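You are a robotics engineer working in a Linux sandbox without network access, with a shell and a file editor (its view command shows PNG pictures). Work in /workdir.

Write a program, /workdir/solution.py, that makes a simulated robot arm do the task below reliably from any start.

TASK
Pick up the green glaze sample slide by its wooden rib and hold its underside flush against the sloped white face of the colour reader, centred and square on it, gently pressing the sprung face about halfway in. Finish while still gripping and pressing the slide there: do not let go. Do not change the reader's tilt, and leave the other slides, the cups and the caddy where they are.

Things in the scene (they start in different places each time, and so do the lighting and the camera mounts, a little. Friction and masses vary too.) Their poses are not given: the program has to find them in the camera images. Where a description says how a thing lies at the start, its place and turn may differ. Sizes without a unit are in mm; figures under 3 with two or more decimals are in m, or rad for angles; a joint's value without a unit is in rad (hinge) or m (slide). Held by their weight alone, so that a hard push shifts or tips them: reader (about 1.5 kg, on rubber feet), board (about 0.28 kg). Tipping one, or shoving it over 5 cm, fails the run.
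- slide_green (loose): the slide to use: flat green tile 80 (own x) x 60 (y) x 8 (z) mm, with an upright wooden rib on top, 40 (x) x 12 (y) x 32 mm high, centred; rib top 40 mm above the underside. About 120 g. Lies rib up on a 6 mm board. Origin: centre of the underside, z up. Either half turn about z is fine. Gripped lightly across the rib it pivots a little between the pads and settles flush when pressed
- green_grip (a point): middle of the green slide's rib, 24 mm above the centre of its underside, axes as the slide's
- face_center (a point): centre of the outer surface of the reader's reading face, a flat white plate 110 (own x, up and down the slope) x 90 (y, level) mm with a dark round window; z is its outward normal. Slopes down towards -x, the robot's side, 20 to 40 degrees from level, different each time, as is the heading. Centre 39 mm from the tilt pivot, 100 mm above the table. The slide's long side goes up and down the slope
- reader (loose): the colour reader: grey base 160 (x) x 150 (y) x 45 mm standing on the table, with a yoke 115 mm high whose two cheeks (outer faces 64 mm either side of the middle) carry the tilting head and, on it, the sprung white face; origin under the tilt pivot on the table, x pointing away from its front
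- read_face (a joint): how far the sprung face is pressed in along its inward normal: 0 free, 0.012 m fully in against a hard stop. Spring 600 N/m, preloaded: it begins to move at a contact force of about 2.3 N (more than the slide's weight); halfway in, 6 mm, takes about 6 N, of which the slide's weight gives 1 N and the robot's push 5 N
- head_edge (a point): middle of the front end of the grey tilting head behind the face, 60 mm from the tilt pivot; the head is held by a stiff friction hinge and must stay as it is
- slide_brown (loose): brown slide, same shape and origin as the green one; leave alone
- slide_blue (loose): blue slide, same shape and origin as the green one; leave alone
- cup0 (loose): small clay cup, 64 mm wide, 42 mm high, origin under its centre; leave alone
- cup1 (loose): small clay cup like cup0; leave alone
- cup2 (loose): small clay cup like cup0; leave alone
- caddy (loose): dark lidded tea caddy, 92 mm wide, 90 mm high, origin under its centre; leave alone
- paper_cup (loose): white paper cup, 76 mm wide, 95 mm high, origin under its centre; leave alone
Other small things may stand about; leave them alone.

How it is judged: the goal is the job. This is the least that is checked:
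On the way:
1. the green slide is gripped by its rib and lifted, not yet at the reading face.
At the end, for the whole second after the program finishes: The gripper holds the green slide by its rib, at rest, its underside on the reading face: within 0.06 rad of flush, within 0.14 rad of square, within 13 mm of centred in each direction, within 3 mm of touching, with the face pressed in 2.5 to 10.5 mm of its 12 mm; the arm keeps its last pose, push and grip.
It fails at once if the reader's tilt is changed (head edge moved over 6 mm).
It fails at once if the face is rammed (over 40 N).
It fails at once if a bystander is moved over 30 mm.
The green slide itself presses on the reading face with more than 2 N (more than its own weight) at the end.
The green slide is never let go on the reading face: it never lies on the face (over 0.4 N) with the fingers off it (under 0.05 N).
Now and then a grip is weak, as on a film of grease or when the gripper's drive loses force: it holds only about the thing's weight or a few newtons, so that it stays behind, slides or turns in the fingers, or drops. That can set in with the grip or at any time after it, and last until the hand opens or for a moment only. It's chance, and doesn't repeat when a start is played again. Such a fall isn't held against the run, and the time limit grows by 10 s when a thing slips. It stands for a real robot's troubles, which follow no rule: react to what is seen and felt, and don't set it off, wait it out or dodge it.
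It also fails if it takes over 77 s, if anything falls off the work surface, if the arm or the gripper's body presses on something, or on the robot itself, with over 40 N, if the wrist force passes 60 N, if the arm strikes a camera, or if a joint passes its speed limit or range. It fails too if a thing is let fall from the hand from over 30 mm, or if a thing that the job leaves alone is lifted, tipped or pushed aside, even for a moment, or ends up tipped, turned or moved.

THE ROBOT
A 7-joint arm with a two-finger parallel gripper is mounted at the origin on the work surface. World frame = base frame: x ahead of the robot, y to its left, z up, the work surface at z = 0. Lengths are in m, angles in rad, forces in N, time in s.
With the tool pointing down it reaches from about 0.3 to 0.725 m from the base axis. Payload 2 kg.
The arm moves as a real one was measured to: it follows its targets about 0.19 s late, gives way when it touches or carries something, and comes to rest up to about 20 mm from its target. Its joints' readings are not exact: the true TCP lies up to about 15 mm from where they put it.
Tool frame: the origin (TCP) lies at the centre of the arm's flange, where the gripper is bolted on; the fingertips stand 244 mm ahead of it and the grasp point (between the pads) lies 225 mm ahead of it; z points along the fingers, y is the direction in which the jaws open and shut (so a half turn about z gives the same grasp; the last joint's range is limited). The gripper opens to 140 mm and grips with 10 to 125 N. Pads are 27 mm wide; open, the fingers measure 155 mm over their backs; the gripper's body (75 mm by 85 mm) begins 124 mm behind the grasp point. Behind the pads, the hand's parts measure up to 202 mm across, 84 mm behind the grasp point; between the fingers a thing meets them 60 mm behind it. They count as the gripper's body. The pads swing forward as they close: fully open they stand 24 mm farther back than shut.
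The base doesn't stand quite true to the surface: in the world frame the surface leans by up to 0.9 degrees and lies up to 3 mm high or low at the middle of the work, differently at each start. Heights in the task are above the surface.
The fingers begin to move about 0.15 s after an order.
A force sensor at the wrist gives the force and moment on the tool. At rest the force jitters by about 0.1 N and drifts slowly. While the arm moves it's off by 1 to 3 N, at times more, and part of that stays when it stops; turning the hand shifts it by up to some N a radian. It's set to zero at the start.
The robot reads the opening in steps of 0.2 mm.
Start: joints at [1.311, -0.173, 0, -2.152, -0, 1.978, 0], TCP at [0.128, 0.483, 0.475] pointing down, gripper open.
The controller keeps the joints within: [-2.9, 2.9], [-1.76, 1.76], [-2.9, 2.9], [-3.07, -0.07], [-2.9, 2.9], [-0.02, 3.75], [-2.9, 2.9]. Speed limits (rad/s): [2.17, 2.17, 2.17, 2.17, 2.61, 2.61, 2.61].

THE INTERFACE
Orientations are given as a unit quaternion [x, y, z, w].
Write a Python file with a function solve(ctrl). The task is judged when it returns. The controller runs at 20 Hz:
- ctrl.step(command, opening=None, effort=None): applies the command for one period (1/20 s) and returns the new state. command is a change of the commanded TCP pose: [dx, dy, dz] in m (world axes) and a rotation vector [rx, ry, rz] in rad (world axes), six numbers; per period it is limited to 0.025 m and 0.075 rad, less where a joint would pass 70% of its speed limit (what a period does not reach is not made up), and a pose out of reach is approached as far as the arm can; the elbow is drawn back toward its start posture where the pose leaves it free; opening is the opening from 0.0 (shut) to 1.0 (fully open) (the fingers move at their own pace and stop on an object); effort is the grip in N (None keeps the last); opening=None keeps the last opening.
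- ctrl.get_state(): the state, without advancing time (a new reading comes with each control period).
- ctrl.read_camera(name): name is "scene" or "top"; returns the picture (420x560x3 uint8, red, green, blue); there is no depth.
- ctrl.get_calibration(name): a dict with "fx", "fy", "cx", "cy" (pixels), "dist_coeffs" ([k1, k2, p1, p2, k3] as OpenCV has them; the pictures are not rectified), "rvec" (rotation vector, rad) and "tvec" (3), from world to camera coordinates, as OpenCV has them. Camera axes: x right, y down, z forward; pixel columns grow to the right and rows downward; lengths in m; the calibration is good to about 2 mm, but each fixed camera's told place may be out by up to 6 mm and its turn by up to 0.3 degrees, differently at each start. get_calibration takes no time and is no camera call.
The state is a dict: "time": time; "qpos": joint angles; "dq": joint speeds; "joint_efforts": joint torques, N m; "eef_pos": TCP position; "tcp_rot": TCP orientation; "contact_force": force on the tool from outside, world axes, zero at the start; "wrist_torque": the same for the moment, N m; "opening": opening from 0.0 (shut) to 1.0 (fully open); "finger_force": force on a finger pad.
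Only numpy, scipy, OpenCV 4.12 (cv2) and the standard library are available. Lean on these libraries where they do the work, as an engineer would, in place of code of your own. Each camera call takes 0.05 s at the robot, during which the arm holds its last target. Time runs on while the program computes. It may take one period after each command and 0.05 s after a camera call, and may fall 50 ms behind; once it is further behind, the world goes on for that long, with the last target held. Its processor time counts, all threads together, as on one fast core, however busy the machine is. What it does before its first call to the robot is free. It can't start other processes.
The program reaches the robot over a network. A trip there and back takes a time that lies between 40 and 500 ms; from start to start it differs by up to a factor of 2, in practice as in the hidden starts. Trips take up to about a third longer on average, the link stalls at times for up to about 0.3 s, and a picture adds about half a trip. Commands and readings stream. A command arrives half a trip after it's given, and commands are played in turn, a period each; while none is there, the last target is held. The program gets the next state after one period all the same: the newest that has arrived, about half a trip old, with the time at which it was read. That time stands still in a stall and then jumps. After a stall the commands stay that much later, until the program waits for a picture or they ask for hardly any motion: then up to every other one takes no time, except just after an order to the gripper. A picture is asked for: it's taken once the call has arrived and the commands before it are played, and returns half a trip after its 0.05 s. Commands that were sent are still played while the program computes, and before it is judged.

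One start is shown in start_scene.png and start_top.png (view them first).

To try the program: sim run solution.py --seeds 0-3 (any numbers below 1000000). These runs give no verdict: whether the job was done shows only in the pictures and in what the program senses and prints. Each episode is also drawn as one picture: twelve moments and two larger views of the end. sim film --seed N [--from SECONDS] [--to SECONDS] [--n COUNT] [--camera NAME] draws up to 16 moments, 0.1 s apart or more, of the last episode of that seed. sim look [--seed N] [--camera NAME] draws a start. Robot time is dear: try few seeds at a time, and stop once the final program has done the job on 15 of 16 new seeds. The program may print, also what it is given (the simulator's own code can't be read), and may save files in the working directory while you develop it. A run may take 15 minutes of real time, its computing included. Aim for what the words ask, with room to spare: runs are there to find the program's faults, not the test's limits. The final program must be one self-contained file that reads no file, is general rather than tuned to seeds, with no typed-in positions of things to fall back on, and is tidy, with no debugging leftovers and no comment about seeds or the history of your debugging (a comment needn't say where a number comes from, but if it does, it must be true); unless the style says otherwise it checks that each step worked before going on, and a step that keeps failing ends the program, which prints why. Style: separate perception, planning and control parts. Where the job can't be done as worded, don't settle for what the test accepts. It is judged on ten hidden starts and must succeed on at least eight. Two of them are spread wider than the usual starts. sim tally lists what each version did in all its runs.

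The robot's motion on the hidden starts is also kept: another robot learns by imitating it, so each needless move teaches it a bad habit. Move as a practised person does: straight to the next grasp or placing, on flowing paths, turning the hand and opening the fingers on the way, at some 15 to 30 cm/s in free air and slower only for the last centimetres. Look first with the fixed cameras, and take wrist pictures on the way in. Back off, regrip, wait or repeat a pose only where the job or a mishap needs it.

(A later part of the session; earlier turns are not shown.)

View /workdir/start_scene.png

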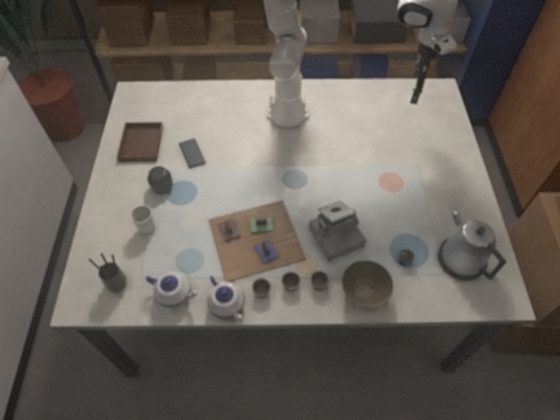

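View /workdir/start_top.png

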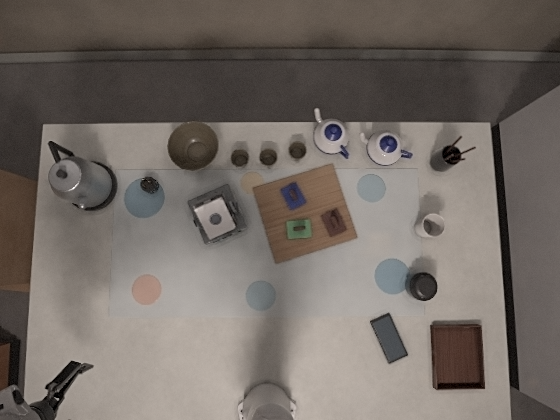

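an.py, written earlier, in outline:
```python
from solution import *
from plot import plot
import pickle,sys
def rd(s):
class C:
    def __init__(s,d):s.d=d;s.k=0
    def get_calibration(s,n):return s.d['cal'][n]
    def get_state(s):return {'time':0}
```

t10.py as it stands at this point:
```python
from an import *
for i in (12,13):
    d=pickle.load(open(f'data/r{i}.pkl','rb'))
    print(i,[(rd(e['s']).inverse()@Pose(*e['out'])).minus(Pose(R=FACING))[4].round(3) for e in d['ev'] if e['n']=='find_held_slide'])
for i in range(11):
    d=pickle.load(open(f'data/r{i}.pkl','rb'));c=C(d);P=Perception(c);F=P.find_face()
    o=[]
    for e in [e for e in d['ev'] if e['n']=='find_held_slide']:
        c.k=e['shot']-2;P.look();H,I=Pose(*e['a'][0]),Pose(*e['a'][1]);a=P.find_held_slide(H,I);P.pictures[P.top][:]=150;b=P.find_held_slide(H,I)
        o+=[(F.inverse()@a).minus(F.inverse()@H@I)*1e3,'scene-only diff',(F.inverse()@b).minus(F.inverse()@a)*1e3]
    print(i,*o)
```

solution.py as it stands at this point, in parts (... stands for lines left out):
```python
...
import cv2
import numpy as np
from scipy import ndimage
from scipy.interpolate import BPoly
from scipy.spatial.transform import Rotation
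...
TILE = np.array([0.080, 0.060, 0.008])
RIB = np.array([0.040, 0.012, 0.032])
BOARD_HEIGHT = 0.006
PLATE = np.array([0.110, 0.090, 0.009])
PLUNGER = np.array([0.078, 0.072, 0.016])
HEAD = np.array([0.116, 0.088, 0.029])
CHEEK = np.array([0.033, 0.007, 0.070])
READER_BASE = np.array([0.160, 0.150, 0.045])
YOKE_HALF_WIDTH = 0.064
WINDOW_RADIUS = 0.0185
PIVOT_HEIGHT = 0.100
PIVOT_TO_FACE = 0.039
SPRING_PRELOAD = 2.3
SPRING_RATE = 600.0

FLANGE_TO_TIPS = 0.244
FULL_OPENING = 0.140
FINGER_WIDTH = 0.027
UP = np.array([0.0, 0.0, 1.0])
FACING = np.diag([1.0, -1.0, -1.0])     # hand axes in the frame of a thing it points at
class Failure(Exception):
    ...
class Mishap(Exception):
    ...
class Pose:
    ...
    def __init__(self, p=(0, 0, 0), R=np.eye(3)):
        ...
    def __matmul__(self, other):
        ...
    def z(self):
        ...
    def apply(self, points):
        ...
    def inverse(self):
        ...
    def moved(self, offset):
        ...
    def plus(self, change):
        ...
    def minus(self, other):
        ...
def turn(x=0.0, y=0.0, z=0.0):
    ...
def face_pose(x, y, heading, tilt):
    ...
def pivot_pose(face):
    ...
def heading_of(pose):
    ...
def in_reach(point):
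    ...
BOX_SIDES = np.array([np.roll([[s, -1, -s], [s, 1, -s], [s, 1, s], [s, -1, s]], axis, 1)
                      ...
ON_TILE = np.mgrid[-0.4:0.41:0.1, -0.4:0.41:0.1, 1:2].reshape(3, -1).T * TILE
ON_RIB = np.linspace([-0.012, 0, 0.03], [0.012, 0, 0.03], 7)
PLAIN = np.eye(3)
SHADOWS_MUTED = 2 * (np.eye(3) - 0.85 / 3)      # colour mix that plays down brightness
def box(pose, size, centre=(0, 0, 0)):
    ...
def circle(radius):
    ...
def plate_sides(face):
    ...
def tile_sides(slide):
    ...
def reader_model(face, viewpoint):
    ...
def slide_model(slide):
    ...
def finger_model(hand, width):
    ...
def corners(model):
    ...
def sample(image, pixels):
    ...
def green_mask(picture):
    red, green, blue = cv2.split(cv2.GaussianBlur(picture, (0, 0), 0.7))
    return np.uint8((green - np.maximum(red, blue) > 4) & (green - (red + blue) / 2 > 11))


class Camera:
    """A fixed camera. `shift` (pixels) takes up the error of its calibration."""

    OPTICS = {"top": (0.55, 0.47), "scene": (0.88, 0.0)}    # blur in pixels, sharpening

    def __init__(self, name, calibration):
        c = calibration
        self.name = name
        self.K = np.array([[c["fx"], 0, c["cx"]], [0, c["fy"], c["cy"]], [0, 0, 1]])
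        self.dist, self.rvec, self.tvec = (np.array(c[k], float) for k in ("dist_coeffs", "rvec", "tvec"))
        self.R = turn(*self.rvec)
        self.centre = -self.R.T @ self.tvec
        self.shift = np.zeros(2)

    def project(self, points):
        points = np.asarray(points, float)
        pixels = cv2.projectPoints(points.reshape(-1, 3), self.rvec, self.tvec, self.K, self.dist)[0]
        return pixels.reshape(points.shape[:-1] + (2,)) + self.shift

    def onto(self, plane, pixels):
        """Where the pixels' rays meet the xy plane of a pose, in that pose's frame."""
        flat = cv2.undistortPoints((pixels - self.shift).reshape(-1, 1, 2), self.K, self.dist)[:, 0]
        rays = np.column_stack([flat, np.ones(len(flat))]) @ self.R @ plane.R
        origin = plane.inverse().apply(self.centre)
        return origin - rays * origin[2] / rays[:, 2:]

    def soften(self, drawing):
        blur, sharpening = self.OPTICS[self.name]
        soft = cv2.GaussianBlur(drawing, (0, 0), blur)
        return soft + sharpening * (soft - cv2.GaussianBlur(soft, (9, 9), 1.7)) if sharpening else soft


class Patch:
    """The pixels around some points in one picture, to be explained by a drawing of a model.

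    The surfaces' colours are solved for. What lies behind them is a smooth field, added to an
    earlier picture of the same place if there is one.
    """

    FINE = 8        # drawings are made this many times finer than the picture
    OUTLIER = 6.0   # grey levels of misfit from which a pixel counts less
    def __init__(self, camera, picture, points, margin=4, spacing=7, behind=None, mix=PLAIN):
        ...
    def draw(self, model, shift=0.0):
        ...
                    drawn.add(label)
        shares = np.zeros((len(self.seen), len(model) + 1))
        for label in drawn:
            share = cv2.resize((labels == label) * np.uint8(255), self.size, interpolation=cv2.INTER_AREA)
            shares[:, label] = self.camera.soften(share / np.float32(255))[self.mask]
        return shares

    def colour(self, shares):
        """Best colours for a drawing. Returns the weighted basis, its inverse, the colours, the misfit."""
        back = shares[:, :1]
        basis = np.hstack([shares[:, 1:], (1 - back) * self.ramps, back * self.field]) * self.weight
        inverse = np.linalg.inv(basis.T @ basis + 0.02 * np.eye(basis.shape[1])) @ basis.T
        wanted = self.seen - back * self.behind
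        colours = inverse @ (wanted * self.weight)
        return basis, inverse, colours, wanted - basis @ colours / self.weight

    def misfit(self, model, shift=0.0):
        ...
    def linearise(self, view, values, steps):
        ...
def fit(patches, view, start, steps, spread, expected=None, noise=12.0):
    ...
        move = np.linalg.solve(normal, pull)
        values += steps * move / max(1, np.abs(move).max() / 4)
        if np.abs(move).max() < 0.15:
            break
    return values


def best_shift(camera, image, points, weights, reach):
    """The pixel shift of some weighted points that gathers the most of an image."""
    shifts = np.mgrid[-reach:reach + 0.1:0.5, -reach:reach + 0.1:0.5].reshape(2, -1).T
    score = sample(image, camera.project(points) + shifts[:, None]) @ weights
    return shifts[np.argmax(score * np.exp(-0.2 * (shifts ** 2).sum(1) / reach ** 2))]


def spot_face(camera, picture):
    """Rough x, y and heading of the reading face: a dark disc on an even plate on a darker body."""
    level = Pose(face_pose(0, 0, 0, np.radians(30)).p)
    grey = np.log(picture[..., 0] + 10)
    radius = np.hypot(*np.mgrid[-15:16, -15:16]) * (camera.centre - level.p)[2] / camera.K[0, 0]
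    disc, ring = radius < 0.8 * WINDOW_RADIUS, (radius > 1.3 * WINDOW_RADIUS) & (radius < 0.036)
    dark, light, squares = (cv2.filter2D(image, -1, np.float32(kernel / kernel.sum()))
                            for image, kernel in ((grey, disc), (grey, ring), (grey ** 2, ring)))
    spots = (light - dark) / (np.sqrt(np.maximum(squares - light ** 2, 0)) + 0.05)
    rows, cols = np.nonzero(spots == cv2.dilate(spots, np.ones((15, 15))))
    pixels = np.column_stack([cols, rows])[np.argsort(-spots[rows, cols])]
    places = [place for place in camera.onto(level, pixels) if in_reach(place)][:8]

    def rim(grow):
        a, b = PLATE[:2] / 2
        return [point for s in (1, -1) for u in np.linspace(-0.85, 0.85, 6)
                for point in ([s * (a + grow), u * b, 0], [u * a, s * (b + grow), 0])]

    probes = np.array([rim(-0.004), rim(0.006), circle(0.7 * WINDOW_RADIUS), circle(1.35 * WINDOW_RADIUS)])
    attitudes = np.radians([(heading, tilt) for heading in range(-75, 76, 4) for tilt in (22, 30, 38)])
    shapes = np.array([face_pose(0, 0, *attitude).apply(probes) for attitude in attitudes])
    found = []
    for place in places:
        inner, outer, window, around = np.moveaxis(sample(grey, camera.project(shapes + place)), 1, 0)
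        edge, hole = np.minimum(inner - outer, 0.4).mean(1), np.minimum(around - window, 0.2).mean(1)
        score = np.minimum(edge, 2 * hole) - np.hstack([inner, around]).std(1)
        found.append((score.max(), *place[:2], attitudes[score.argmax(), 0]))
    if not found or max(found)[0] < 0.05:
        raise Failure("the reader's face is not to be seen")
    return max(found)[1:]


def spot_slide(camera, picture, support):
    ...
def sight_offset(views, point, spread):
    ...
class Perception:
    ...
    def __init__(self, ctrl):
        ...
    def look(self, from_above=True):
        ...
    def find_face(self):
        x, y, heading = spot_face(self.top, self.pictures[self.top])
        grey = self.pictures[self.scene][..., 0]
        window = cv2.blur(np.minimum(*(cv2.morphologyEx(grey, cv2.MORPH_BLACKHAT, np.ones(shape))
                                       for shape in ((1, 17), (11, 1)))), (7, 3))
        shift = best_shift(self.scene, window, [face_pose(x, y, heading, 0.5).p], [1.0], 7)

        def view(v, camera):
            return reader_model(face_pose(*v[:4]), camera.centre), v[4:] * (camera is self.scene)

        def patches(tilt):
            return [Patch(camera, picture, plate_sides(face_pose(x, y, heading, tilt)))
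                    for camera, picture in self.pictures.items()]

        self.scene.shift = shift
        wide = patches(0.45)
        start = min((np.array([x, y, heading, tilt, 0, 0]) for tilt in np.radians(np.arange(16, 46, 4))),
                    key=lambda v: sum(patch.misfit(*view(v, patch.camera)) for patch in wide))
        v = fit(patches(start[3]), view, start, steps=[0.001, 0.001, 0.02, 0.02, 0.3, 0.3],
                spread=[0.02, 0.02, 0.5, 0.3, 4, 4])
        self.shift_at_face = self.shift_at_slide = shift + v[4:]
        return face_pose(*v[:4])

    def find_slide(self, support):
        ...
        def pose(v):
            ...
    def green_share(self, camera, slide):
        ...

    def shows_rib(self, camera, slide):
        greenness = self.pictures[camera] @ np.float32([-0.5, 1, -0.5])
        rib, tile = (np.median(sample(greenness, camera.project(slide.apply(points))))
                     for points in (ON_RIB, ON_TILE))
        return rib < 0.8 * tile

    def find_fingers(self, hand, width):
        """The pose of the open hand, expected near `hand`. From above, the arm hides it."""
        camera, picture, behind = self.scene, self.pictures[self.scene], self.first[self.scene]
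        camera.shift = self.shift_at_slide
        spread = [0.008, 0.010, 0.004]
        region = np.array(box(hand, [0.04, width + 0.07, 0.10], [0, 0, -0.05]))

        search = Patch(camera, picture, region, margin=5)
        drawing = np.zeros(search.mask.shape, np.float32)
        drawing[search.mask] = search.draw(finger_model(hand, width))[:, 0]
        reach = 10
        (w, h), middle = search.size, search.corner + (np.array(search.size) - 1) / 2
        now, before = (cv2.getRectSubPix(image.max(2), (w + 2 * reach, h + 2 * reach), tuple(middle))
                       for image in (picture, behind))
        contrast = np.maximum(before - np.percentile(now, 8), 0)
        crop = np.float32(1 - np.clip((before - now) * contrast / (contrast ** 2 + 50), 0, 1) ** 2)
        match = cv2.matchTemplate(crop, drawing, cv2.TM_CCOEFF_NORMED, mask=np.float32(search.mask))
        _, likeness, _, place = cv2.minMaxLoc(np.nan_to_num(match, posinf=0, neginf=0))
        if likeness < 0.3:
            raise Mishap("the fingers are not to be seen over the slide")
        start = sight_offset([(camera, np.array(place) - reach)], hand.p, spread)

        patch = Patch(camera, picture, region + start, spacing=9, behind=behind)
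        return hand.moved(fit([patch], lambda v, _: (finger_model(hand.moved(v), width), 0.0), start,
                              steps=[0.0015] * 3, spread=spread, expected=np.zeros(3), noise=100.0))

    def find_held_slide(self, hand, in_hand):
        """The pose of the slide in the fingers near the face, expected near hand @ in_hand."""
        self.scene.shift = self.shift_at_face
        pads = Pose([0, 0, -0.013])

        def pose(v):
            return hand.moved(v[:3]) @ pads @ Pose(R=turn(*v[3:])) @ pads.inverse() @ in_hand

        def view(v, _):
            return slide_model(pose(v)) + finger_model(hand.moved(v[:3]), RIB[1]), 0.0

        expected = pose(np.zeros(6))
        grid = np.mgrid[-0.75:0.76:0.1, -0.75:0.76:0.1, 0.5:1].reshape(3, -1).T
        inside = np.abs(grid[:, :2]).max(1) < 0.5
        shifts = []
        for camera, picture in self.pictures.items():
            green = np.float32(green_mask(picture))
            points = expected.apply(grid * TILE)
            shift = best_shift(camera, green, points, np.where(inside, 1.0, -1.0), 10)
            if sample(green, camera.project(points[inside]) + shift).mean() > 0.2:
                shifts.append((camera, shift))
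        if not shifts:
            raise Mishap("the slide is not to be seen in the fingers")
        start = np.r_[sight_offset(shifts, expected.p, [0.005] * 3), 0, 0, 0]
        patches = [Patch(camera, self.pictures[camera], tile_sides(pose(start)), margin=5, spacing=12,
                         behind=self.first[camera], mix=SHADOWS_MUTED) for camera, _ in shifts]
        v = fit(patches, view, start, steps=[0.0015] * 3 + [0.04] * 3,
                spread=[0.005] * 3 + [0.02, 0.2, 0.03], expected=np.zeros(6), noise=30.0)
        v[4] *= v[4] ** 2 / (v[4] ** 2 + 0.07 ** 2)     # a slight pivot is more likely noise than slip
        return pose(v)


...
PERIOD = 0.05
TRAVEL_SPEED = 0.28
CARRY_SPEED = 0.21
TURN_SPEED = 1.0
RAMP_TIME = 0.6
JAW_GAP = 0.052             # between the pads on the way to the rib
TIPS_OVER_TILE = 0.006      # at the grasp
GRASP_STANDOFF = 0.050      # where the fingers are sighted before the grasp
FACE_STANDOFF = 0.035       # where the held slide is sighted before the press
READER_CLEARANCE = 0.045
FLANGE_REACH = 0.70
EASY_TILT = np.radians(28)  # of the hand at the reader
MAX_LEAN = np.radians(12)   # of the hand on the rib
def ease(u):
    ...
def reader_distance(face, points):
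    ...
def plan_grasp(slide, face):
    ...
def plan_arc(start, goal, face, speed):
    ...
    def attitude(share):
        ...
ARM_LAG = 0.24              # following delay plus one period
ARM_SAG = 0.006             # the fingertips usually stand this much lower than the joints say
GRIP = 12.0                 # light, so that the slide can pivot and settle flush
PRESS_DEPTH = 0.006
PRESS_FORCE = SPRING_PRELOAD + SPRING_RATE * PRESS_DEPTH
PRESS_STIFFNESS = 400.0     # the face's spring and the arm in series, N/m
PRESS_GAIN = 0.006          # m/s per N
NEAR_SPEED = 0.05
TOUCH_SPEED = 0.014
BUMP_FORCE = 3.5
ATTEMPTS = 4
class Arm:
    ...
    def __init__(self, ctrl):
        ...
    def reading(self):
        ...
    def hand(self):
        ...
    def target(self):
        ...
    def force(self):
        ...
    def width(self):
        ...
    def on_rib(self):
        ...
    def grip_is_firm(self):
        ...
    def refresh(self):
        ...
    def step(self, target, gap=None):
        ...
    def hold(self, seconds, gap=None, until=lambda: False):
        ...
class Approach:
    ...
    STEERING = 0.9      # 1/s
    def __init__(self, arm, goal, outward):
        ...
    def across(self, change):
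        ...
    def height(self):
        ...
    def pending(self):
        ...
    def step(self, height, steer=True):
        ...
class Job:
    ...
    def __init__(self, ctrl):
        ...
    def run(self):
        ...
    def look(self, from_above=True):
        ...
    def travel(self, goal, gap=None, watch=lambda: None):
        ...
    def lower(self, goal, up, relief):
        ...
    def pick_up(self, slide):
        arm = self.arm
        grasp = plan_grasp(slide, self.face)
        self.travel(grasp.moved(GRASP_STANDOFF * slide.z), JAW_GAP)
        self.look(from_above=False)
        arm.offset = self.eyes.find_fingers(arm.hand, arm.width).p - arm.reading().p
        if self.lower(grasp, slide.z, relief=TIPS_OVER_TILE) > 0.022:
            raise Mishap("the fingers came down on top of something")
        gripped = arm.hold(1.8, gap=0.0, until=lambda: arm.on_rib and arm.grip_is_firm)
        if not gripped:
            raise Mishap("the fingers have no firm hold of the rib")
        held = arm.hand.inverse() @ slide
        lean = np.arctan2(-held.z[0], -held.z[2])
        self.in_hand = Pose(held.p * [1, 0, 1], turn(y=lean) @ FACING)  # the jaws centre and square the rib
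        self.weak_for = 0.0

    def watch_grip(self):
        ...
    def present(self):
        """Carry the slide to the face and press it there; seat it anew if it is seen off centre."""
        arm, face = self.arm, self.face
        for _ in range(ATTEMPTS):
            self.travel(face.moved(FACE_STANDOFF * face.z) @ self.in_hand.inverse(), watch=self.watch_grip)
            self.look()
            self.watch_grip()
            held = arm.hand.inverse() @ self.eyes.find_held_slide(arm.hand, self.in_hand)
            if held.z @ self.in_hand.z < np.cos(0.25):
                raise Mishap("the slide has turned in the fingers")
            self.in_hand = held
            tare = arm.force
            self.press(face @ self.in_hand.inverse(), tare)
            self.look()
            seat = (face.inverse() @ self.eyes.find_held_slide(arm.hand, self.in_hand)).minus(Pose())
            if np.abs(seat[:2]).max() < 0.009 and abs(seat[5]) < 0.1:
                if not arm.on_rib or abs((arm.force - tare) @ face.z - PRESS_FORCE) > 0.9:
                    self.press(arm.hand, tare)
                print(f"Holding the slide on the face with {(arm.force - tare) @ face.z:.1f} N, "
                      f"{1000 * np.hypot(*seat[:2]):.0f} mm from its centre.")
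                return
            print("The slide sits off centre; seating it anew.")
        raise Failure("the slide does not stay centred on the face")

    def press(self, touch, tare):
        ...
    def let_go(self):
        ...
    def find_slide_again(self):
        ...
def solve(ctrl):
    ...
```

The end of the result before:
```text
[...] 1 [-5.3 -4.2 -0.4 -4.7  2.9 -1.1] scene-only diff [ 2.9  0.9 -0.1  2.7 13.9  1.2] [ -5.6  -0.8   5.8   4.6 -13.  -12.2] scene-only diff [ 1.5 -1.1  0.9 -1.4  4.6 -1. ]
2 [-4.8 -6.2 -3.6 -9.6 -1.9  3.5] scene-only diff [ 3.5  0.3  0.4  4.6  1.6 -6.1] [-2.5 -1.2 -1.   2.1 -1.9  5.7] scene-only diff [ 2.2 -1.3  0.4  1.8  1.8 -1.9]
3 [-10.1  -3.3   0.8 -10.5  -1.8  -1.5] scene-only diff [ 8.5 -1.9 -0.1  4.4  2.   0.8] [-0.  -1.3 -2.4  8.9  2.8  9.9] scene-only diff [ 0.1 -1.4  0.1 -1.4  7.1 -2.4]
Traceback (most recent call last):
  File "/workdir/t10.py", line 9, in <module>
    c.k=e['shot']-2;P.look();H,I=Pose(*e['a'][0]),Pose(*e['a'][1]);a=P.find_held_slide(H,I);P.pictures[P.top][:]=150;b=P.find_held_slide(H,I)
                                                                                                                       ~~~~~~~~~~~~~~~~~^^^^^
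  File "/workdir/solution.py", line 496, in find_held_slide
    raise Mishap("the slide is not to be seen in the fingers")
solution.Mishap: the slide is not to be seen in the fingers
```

```bash
cd /workdir; export OPENBLAS_NUM_THREADS=1; python3 - <<'E'
s=open('solution.py').read()
def rep(a,b):
    global s
    assert s.count(a)==1,(a,s.count(a));s=s.replace(a,b)
rep("(green - (red + blue) / 2 > 11))","(green - (red + blue) / 2 > 7 + 0.03 * green))")
rep('''def best_shift(camera, image, points, weights, reach):
    """The pixel shift of some weighted points that gathers the most of an image."""
    shifts = np.mgrid[-reach:reach + 0.1:0.5, -reach:reach + 0.1:0.5].reshape(2, -1).T
    score = sample(image, camera.project(points) + shifts[:, None]) @ weights
    return shifts[np.argmax(score * np.exp(-0.2 * (shifts ** 2).sum(1) / reach ** 2))]
''','''def best_shift(scores):
    """The pixel shift at the peak of a square of scores, small shifts being preferred."""
    reach = len(scores) // 2
    down, across = np.mgrid[-reach:reach + 1, -reach:reach + 1]
    best = np.argmax(scores * np.exp(-0.2 * (down ** 2 + across ** 2) / reach ** 2))
    return np.array([across.flat[best], down.flat[best]], float)
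''')
rep("        shift = best_shift(self.scene, window, [face_pose(x, y, heading, 0.5).p], [1.0], 7)\n",
"        middle = self.scene.project(face_pose(x, y, heading, MIDDLE_TILT).p)\n        shift = best_shift(cv2.getRectSubPix(window, (15, 15), tuple(middle)))\n")
rep("face_pose(0, 0, 0, np.radians(30))","face_pose(0, 0, 0, MIDDLE_TILT)")
rep("wide = patches(0.45)","wide = patches(MIDDLE_TILT)")
rep("SPRING_PRELOAD = 2.3","MIDDLE_TILT = np.radians(30)\nSPRING_PRELOAD = 2.3")
rep("    OUTLIER = 6.0 ","    REACH = 10      # pixels by which a drawing is slid about in a rough search\n    OUTLIER = 6.0 ")
rep('''    def colour(self, shares):''','''    def as_image(self, values):
        image = np.zeros(self.mask.shape, np.float32)
        image[self.mask] = values
        return image

    def surroundings(self, image):
        """The part of a one-channel image within REACH of this patch."""
        size = np.array(self.size)
        return cv2.getRectSubPix(np.float32(image), (size + 2 * self.REACH).tolist(),
                                 tuple(self.corner + (size - 1) / 2))

    def colour(self, shares):''')
a=s.index("        drawing = np.zeros(search.mask");b=s.index("        patch = Patch(camera, picture, region + start")
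s=s[:a]+'''        drawing = search.as_image(search.draw(finger_model(hand, width))[:, 1])
        now, before = search.surroundings(picture.max(2)), search.surroundings(behind.max(2))
        contrast = np.maximum(before - np.percentile(now, 8), 0)
        darkened = np.float32(np.clip((before - now) * contrast / (contrast ** 2 + 50), 0, 1) ** 2)
        likeness = cv2.matchTemplate(darkened, drawing, cv2.TM_CCOEFF_NORMED, mask=search.as_image(1))
        likeness = np.nan_to_num(likeness, posinf=0, neginf=0)
        if likeness.max() < 0.3:
            raise Mishap("the fingers are not to be seen over the slide")
        start = sight_offset([(camera, best_shift(likeness))], hand.p, spread)

'''+s[b:]
a=s.index("        grid = np.mgrid[-0.75");b=s.index("        if not shifts:")
s=s[:a]+'''        shifts = []
        for camera, picture in self.pictures.items():
            search = Patch(camera, picture, tile_sides(expected), margin=6)
            tile = search.as_image(search.draw(*view(np.zeros(6), camera))[:, 1:3].sum(1))
            green = search.surroundings(green_mask(picture))
            if green.sum() > 0.2 * tile.sum():
                outline = tile - 0.8 * cv2.GaussianBlur(tile, (0, 0), 3)
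                shifts.append((camera, best_shift(cv2.matchTemplate(green, outline, cv2.TM_CCORR))))
'''+s[b:]
open('solution.py','w').write(s)
E
cat > t10.py <<'E'
from an import *
from multiprocessing import Pool
def one(i):
    r=np.random.default_rng(1)
    d=pickle.load(open(f'data/r{i}.pkl','rb'));c=C(d);P=Perception(c);F=P.find_face();P.find_slide(Pose(.006*UP));rel=lambda a,b:(F.inverse()@a).minus(F.inverse()@b)*1e3
    e=[e for e in d['ev'] if e['n']=='find_fingers'][0];c.k=e['shot']-1;P.look(False);H=Pose(*e['a'][0])
    px=[P.scene.project(P.find_fingers(H.moved(r.uniform(-.012,.012,3)),e['a'][1]).p) for _ in range(6)]
    o=[i,'fing',np.ptp(px,axis=0)]
    for e in [e for e in d['ev'] if e['n']=='find_held_slide'][-2:]:
        c.k=e['shot']-2;P.look();H,I=Pose(*e['a'][0]),Pose(*e['a'][1]);a=P.find_held_slide(H,I)
        w=np.abs([rel(P.find_held_slide(H.moved(r.uniform(-.01,.01,3)),I),a) for _ in range(6)]).max(0)
        P.pictures[P.top][:]=150;b=P.find_held_slide(H,I)
        o+=['\n  ',rel(a,H@I),'pert',w,'scene-only',rel(b,a)]
    return ' '.join(map(str,o))
with Pool(4) as p: print('\n'.join(p.map(one,sys.argv[1:])))
E
python3 t10.py 0 1 2 3 4 5 6 7 8 9 10 11 12 13; python3 t9.py | head -32 | cut -c1-75; python3 - <<'E'
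from an import *
d=pickle.load(open('data/r11.pkl','rb'))
for e in d['ev'][-9:]:print(e['n'],rd(e['s']).p*1e3,e['a'] and e['a'][0][0]*1e3,e.get('out') and e['out'][0]*1e3)
E
```

View /workdir/pics/film_64_11.png

```text
0 fing [ 0.2  2.2] 
   [ -3.2   0.3  -9.1  -2.4 -19.9 -14. ] pert [  2.8   0.8   4.1   3.   12.7   3.2] scene-only [ 6.6 -1.   3.7  2.1 -0.1  7. ] 
   [  2.4   0.3  -2.4  -3.  -61.8  -8.2] pert [  2.4   0.9   1.9   4.4  20.5   1.9] scene-only [ 1.1 -0.5  0.7 -1.1 -2.   7.6]
1 fing [ 0.2  1.3] 
   [-5.4 -3.8 -0.2 -6.2  1.7 -5.1] pert [  1.3   1.7   2.4   2.1  10.3   5.3] scene-only [ 3.4  0.3  0.5  2.6  5.2  1.2] 
   [ -5.5  -0.8   5.8   3.  -15.5 -12.9] pert [ 0.8  0.7  0.9  3.4  5.2  1.9] scene-only [ 1.8 -1.3  1.1 -0.1  8.  -2.1]
2 fing [ 0.2  1.2] 
   [-5.  -5.9 -4.2 -9.4 -0.3  3.9] pert [ 2.1  0.9  2.4  1.4  2.1  2.3] scene-only [ 5.1 -0.3  1.   5.3  0.2 -5.6] 
   [-2.7 -1.3 -1.8  2.9 -0.8  3.3] pert [ 2.2  0.8  1.7  3.4  1.   0.9] scene-only [ 2.7 -1.3  0.6 -0.   0.7  0.1]
3 fing [ 1.7  4.5] 
   [-10.3  -2.7   0.7 -13.7  -2.4  -4.7] pert [ 3.3  1.2  2.4  4.1  2.3  2.8] scene-only [ 9.  -1.7  0.1  8.   2.6  5. ] 
   [-0.2 -1.1 -2.2  1.  -2.3  3.3] pert [  1.9   0.8   1.9   2.3  12.7   3.4] scene-only [ 0.2 -1.1 -0.   0.5  2.5 -1.7]
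4 fing [ 0.3  1. ] 
   [ -6.8  -4.3   0.8 -11.   -3.4  -2.9] pert [ 1.8  0.8  2.7  3.1  3.4  1.9] scene-only [ 2.6 -2.7  0.   9.2  3.3  2.3] 
   [ -6.2  -3.5  -2.5  -4.3 -13.8  -0.5] pert [ 1.8  1.2  1.1  1.7  4.5  1.9] scene-only [ 3.9 -2.4  1.3  5.2  5.9 -0.8]
5 fing [ 0.8  3.9] 
   [-6.4 -2.9 -5.9  4.3  1.6 -3.7] pert [ 0.9  0.9  1.8  2.8  4.8  3.7] scene-only [ 5.1 -1.   2.5 -4.7 -1.2 -2. ] 
   [ -2.7  -1.   -2.9   6.9 -20.    9.9] pert [ 1.4  0.8  1.5  1.5  8.5  2. ] scene-only [ 3.3 -1.6  2.1 -3.3 -0.8 -4. ]
6 fing [ 0.4  4. ] 
   [-11.   -2.7   0.8   3.6  12.4  11.2] pert [ 1.4  1.1  2.7  1.7  7.4  3. ] scene-only [ 4.9 -2.2  2.5 -3.9 -0.9 -9.8] 
   [-4.3 -1.3 -3.5  7.8 -1.3 -0.6] pert [ 2.1  1.7  2.6  1.8  3.7  1.6] scene-only [ 3.9 -2.7  2.2 -2.2  1.2  0.2]
7 fing [ 2.4  5.5] 
   [-9.9 -6.3  0.5 -8.4  0.9  2.1] pert [  2.2   2.3   3.5   1.6  10.9   1.5] scene-only [ 6.4  1.5  1.   4.5  8.5 -1.9] 
   [-5.3  1.9 -5.5  4.5 11.6 11. ] pert [  3.6   2.6   6.3   5.1  27.4  12.4] scene-only [ 5.5 -3.   1.9 -1.3 33.8 -8.4]
8 fing [ 0.4  1.7] 
   [ -4.1  -3.6  -2.5  -7.   17.7 -12.6] pert [ 2.7  1.7  2.5  1.1  9.3  3.9] scene-only [ 0.9 -0.5  0.4  1.8 -1.8  6.6] 
   [-2.   0.3 -1.6 -3.8 -0.  -1.3] pert [ 1.2  1.5  2.   4.4  0.2  0.8] scene-only [ 1.1 -1.3  0.6  1.9  6.2 -1.6]
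9 fing [ 0.2  1.1] 
   [-2.7 -5.9  7.5 -4.6 -0.2 -5.4] pert [ 1.2  0.5  1.1  0.9  0.3  1.9] scene-only [-3.   1.1 -0.8  0.9  0.1  1.9] 
   [-1.3 -1.1 -0.5  4.5 -3.8  7.8] pert [ 2.2  1.1  1.3  1.7  1.5  3.3] scene-only [ 0.8 -1.2  0.3 -2.1  0.1 -6.9]
10 fing [ 0.4  1.7] 
   [-6.5 -5.5 -6.  -0.4  1.3 -7.5] pert [ 1.3  1.1  1.8  2.7  4.5  1.5] scene-only [ 4.  -0.4  1.6 -1.6 -1.  -3.7] 
   [ -1.1  -0.1  -2.3   6.2 -21.4  -4.2] pert [ 1.3  1.6  1.8  3.1  9.5  2.9] scene-only [ 1.  -1.5  1.1 -1.2  9.3  0.6]
11 fing [ 1.2  5.4] 
   [-7.6 -8.8  4.4 -9.8 -1.1 -2.3] pert [ 2.2  1.8  3.4  1.8  0.7  2.4] scene-only [ 2.9 -0.6  0.7  6.7  3.1  0.1]
12 fing [ 0.1  1.4] 
   [-0.2 -1.6  0.5  3.9 -1.9  8.2] pert [ 1.4  0.8  2.3  1.8  2.5  4.5] scene-only [ -1.5  -1.4  -0.   -3.9   0.9 -10.4] 
   [ 0.2 -0.8 -0.2  5.6  1.   4.6] pert [ 1.2  0.7  1.   1.7  1.8  1.4] scene-only [-0.8 -0.9 -0.  -2.5  0.6 -3.6]
13 fing [ 0.6  1.5] 
   [-2.9 -1.1  0.4  3.8 68.1  6.7] pert [  2.2   1.4   2.4   1.5  21.    3. ] scene-only [-0.8  0.3 -0.4 -2.1 15.7 -6.9] 
   [-2.7  0.1 -2.5  7.  26.   2.4] pert [  2.    1.3   1.8   2.7  15.3   2.5] scene-only [ 1.6 -0.9  0.4 -0.7  7.4 -0.3]
0 [ 568.7  304.6] [ 24.   38.6] [601.7 -89.9] [ 0.6 -1.6] [-0.3  0.8] [0.88
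1 [ 499.2  430.9] [  5.7  32.8] [ 614.2 -116.8] [ 1.6 -1.8] [-0.1  0.5] [0.
2 [ 494.   392.6] [ 33.5  38.9] [659.1 -11.1] [-2.5 -1.3] [ 0.6  0.8] [0.86
3 [ 419.4  194.3] [ 13.2  32.5] [ 519.7 -339.1] [-1.8  1.5] [-0.   0.3] [0.
4 [ 567.4  223.5] [ 18.3  22. ] [ 486.6 -263.6] [-3. -2.] [ 0.1  0.7] [0.89
5 [ 466.5  284.9] [ 29.5  24.1] [ 564.3 -329.5] [-1.1 -2.7] [ 0.8  1.2] [0.
6 [ 353.1  400.6] [  7.3  25.3] [678.7 -51.8] [-2.4  1.8] [ 0.7 -0.2] [0.86
7 [ 609.1  244.3] [ 32.1  26.4] [ 614.1 -170.4] [ 2.9 -2.7] [ 0.1  1. ] [0.
8 [ 482.5  283.3] [  1.   26.7] [ 506.  -202.1] [ 0.5 -1.4] [-0.5  1.1] [0.
9 [ 500.4  314.5] [ 20.   27.4] [ 692.3 -109.8] [ 1.3  2.6] [-0.   0.1] [0.
10 [ 515.7  379.3] [ 30.9  24. ] [ 513.6 -324.3] [-1.8 -2.7] [ 0.6  2.1] [0
11 [ 618.1  195.7] [ 22.5  25.3] [627.7 -24.9] [-1.2 -0.2] [-0.   0.6] [0.8
12 [ 546.7  387.6] [ 28.4  38. ] [ 524.6   16.4] [ 1.2  5.3] [-0.1 -0.3] [0
13 [ 527.6  262.8] [ 25.3  33.1] [ 659.2 -105.3] [-3.5 -4.9] [ 0.   0.8] [0
14 [ 454.1  210.4] [  7.9  28.9] [647.8 -87.3] [-2.8  2.3] [-0.4 -0.1] [0.8
15 [ 496.9  343.2] [ 17.7  29.4] [ 666.3 -199. ] [ 0.4  1.3] [-0.5 -0.5] [0
16 [ 474.9  227.4] [  0.8  37.7] [ 431.1 -137.5] [-4.8  1.2] [-0.  -0.1] [0
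17 [ 517.8  247.1] [ 12.   39.6] [ 467.6 -141.5] [ 4.1  0.9] [-0.7 -1.2] [0
18 [ 493.   368.6] [  5.2  32.3] [ 559.  -133.4] [-1.4 -2.5] [ 0.5  1.1] [0
19 [ 520.9  170.2] [ 29.4  30.6] [ 500.1 -213.3] [ 2.2 -0.5] [-0.4  0. ] [0
20 [ 448.6  206.1] [ 23.2  27.2] [ 512.3 -131.9] [ 3.3  0.7] [ 0.1  0.5] [0
21 [ 495.5  155.3] [  5.7  30.3] [ 443.5 -230.6] [-0.6 -1.8] [ 0.3 -0.1] [0
22 [ 547.8  275.5] [ 11.1  26. ] [426.7 -13.2] [-3.1  1.6] [ 0.3 -0.4] [0.8
23 [ 513.5  296.6] [  4.7  24.2] [ 445.7 -225.9] [ 1.4  1.7] [-0.5 -1. ] [0
24 [ 424.3  285.7] [ 33.8  38.9] [ 554.7 -193.5] [ 2.   0.5] [ 0.2  0. ] [0
25 [ 586.9  245.9] [ 20.6  23.8] [ 474.6 -318. ] [ 0.9 -2.9] [ 0.   0.9] [0
26 [ 434.7  289. ] [ 34.2  39.7] [505.6 -63.3] [ 3.6  0.4] [-0.6 -0.3] [0.8
27 [ 525.2  195.9] [ 29.3  30.7] [436.2 -90.8] [ 4.6  0.4] [-0.9 -0.3] [0.8
28 [ 403.7  235.5] [  3.8  33.2] [ 461.  -117.8] [-1.1 -1.9] [ 0.1 -0.1] [0
29 [ 554.8  358. ] [ 19.2  25.6] [ 502.5 -165.8] [-0.3  2.1] [-0.5  0.1] [0
30 [ 436.5  313.4] [  9.2  38.9] [ 425.4 -263.8] [ 1.7  1.6] [-0.8 -0.4] [0
31 [ 551.4  332.4] [ 18.9  23.3] [ 568.7 -214.2] [ 5.2  1.4] [-0.5 -1. ] [0
travel [ 436.2  354.4  157.5] [ 422.3  368.9  180.8] None
find_slide [ 427.6  365.8  183.9] [ 429.9  352.7  132.8] None
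find_slide [ 427.6  365.8  183.9] [ 0.  0.  6.] [ 299.   321.8    6. ]
pick_up [ 427.6  365.8  183.9] [ 299.   321.8    6. ] None
travel [ 427.6  365.8  183.9] [ 299.   321.8   71.1] None
find_fingers [ 301.   306.5   73.5] [ 297.2  314.3   68.1] [ 278.4  300.3   71.5]
lower [ 301.1  306.6   73.6] [ 299.   321.8   21.1] 0.0
present [ 322.2  329.6   26.7] [] None
travel [ 322.2  329.6   26.7] [ 402.   349.6  178.5] None
```

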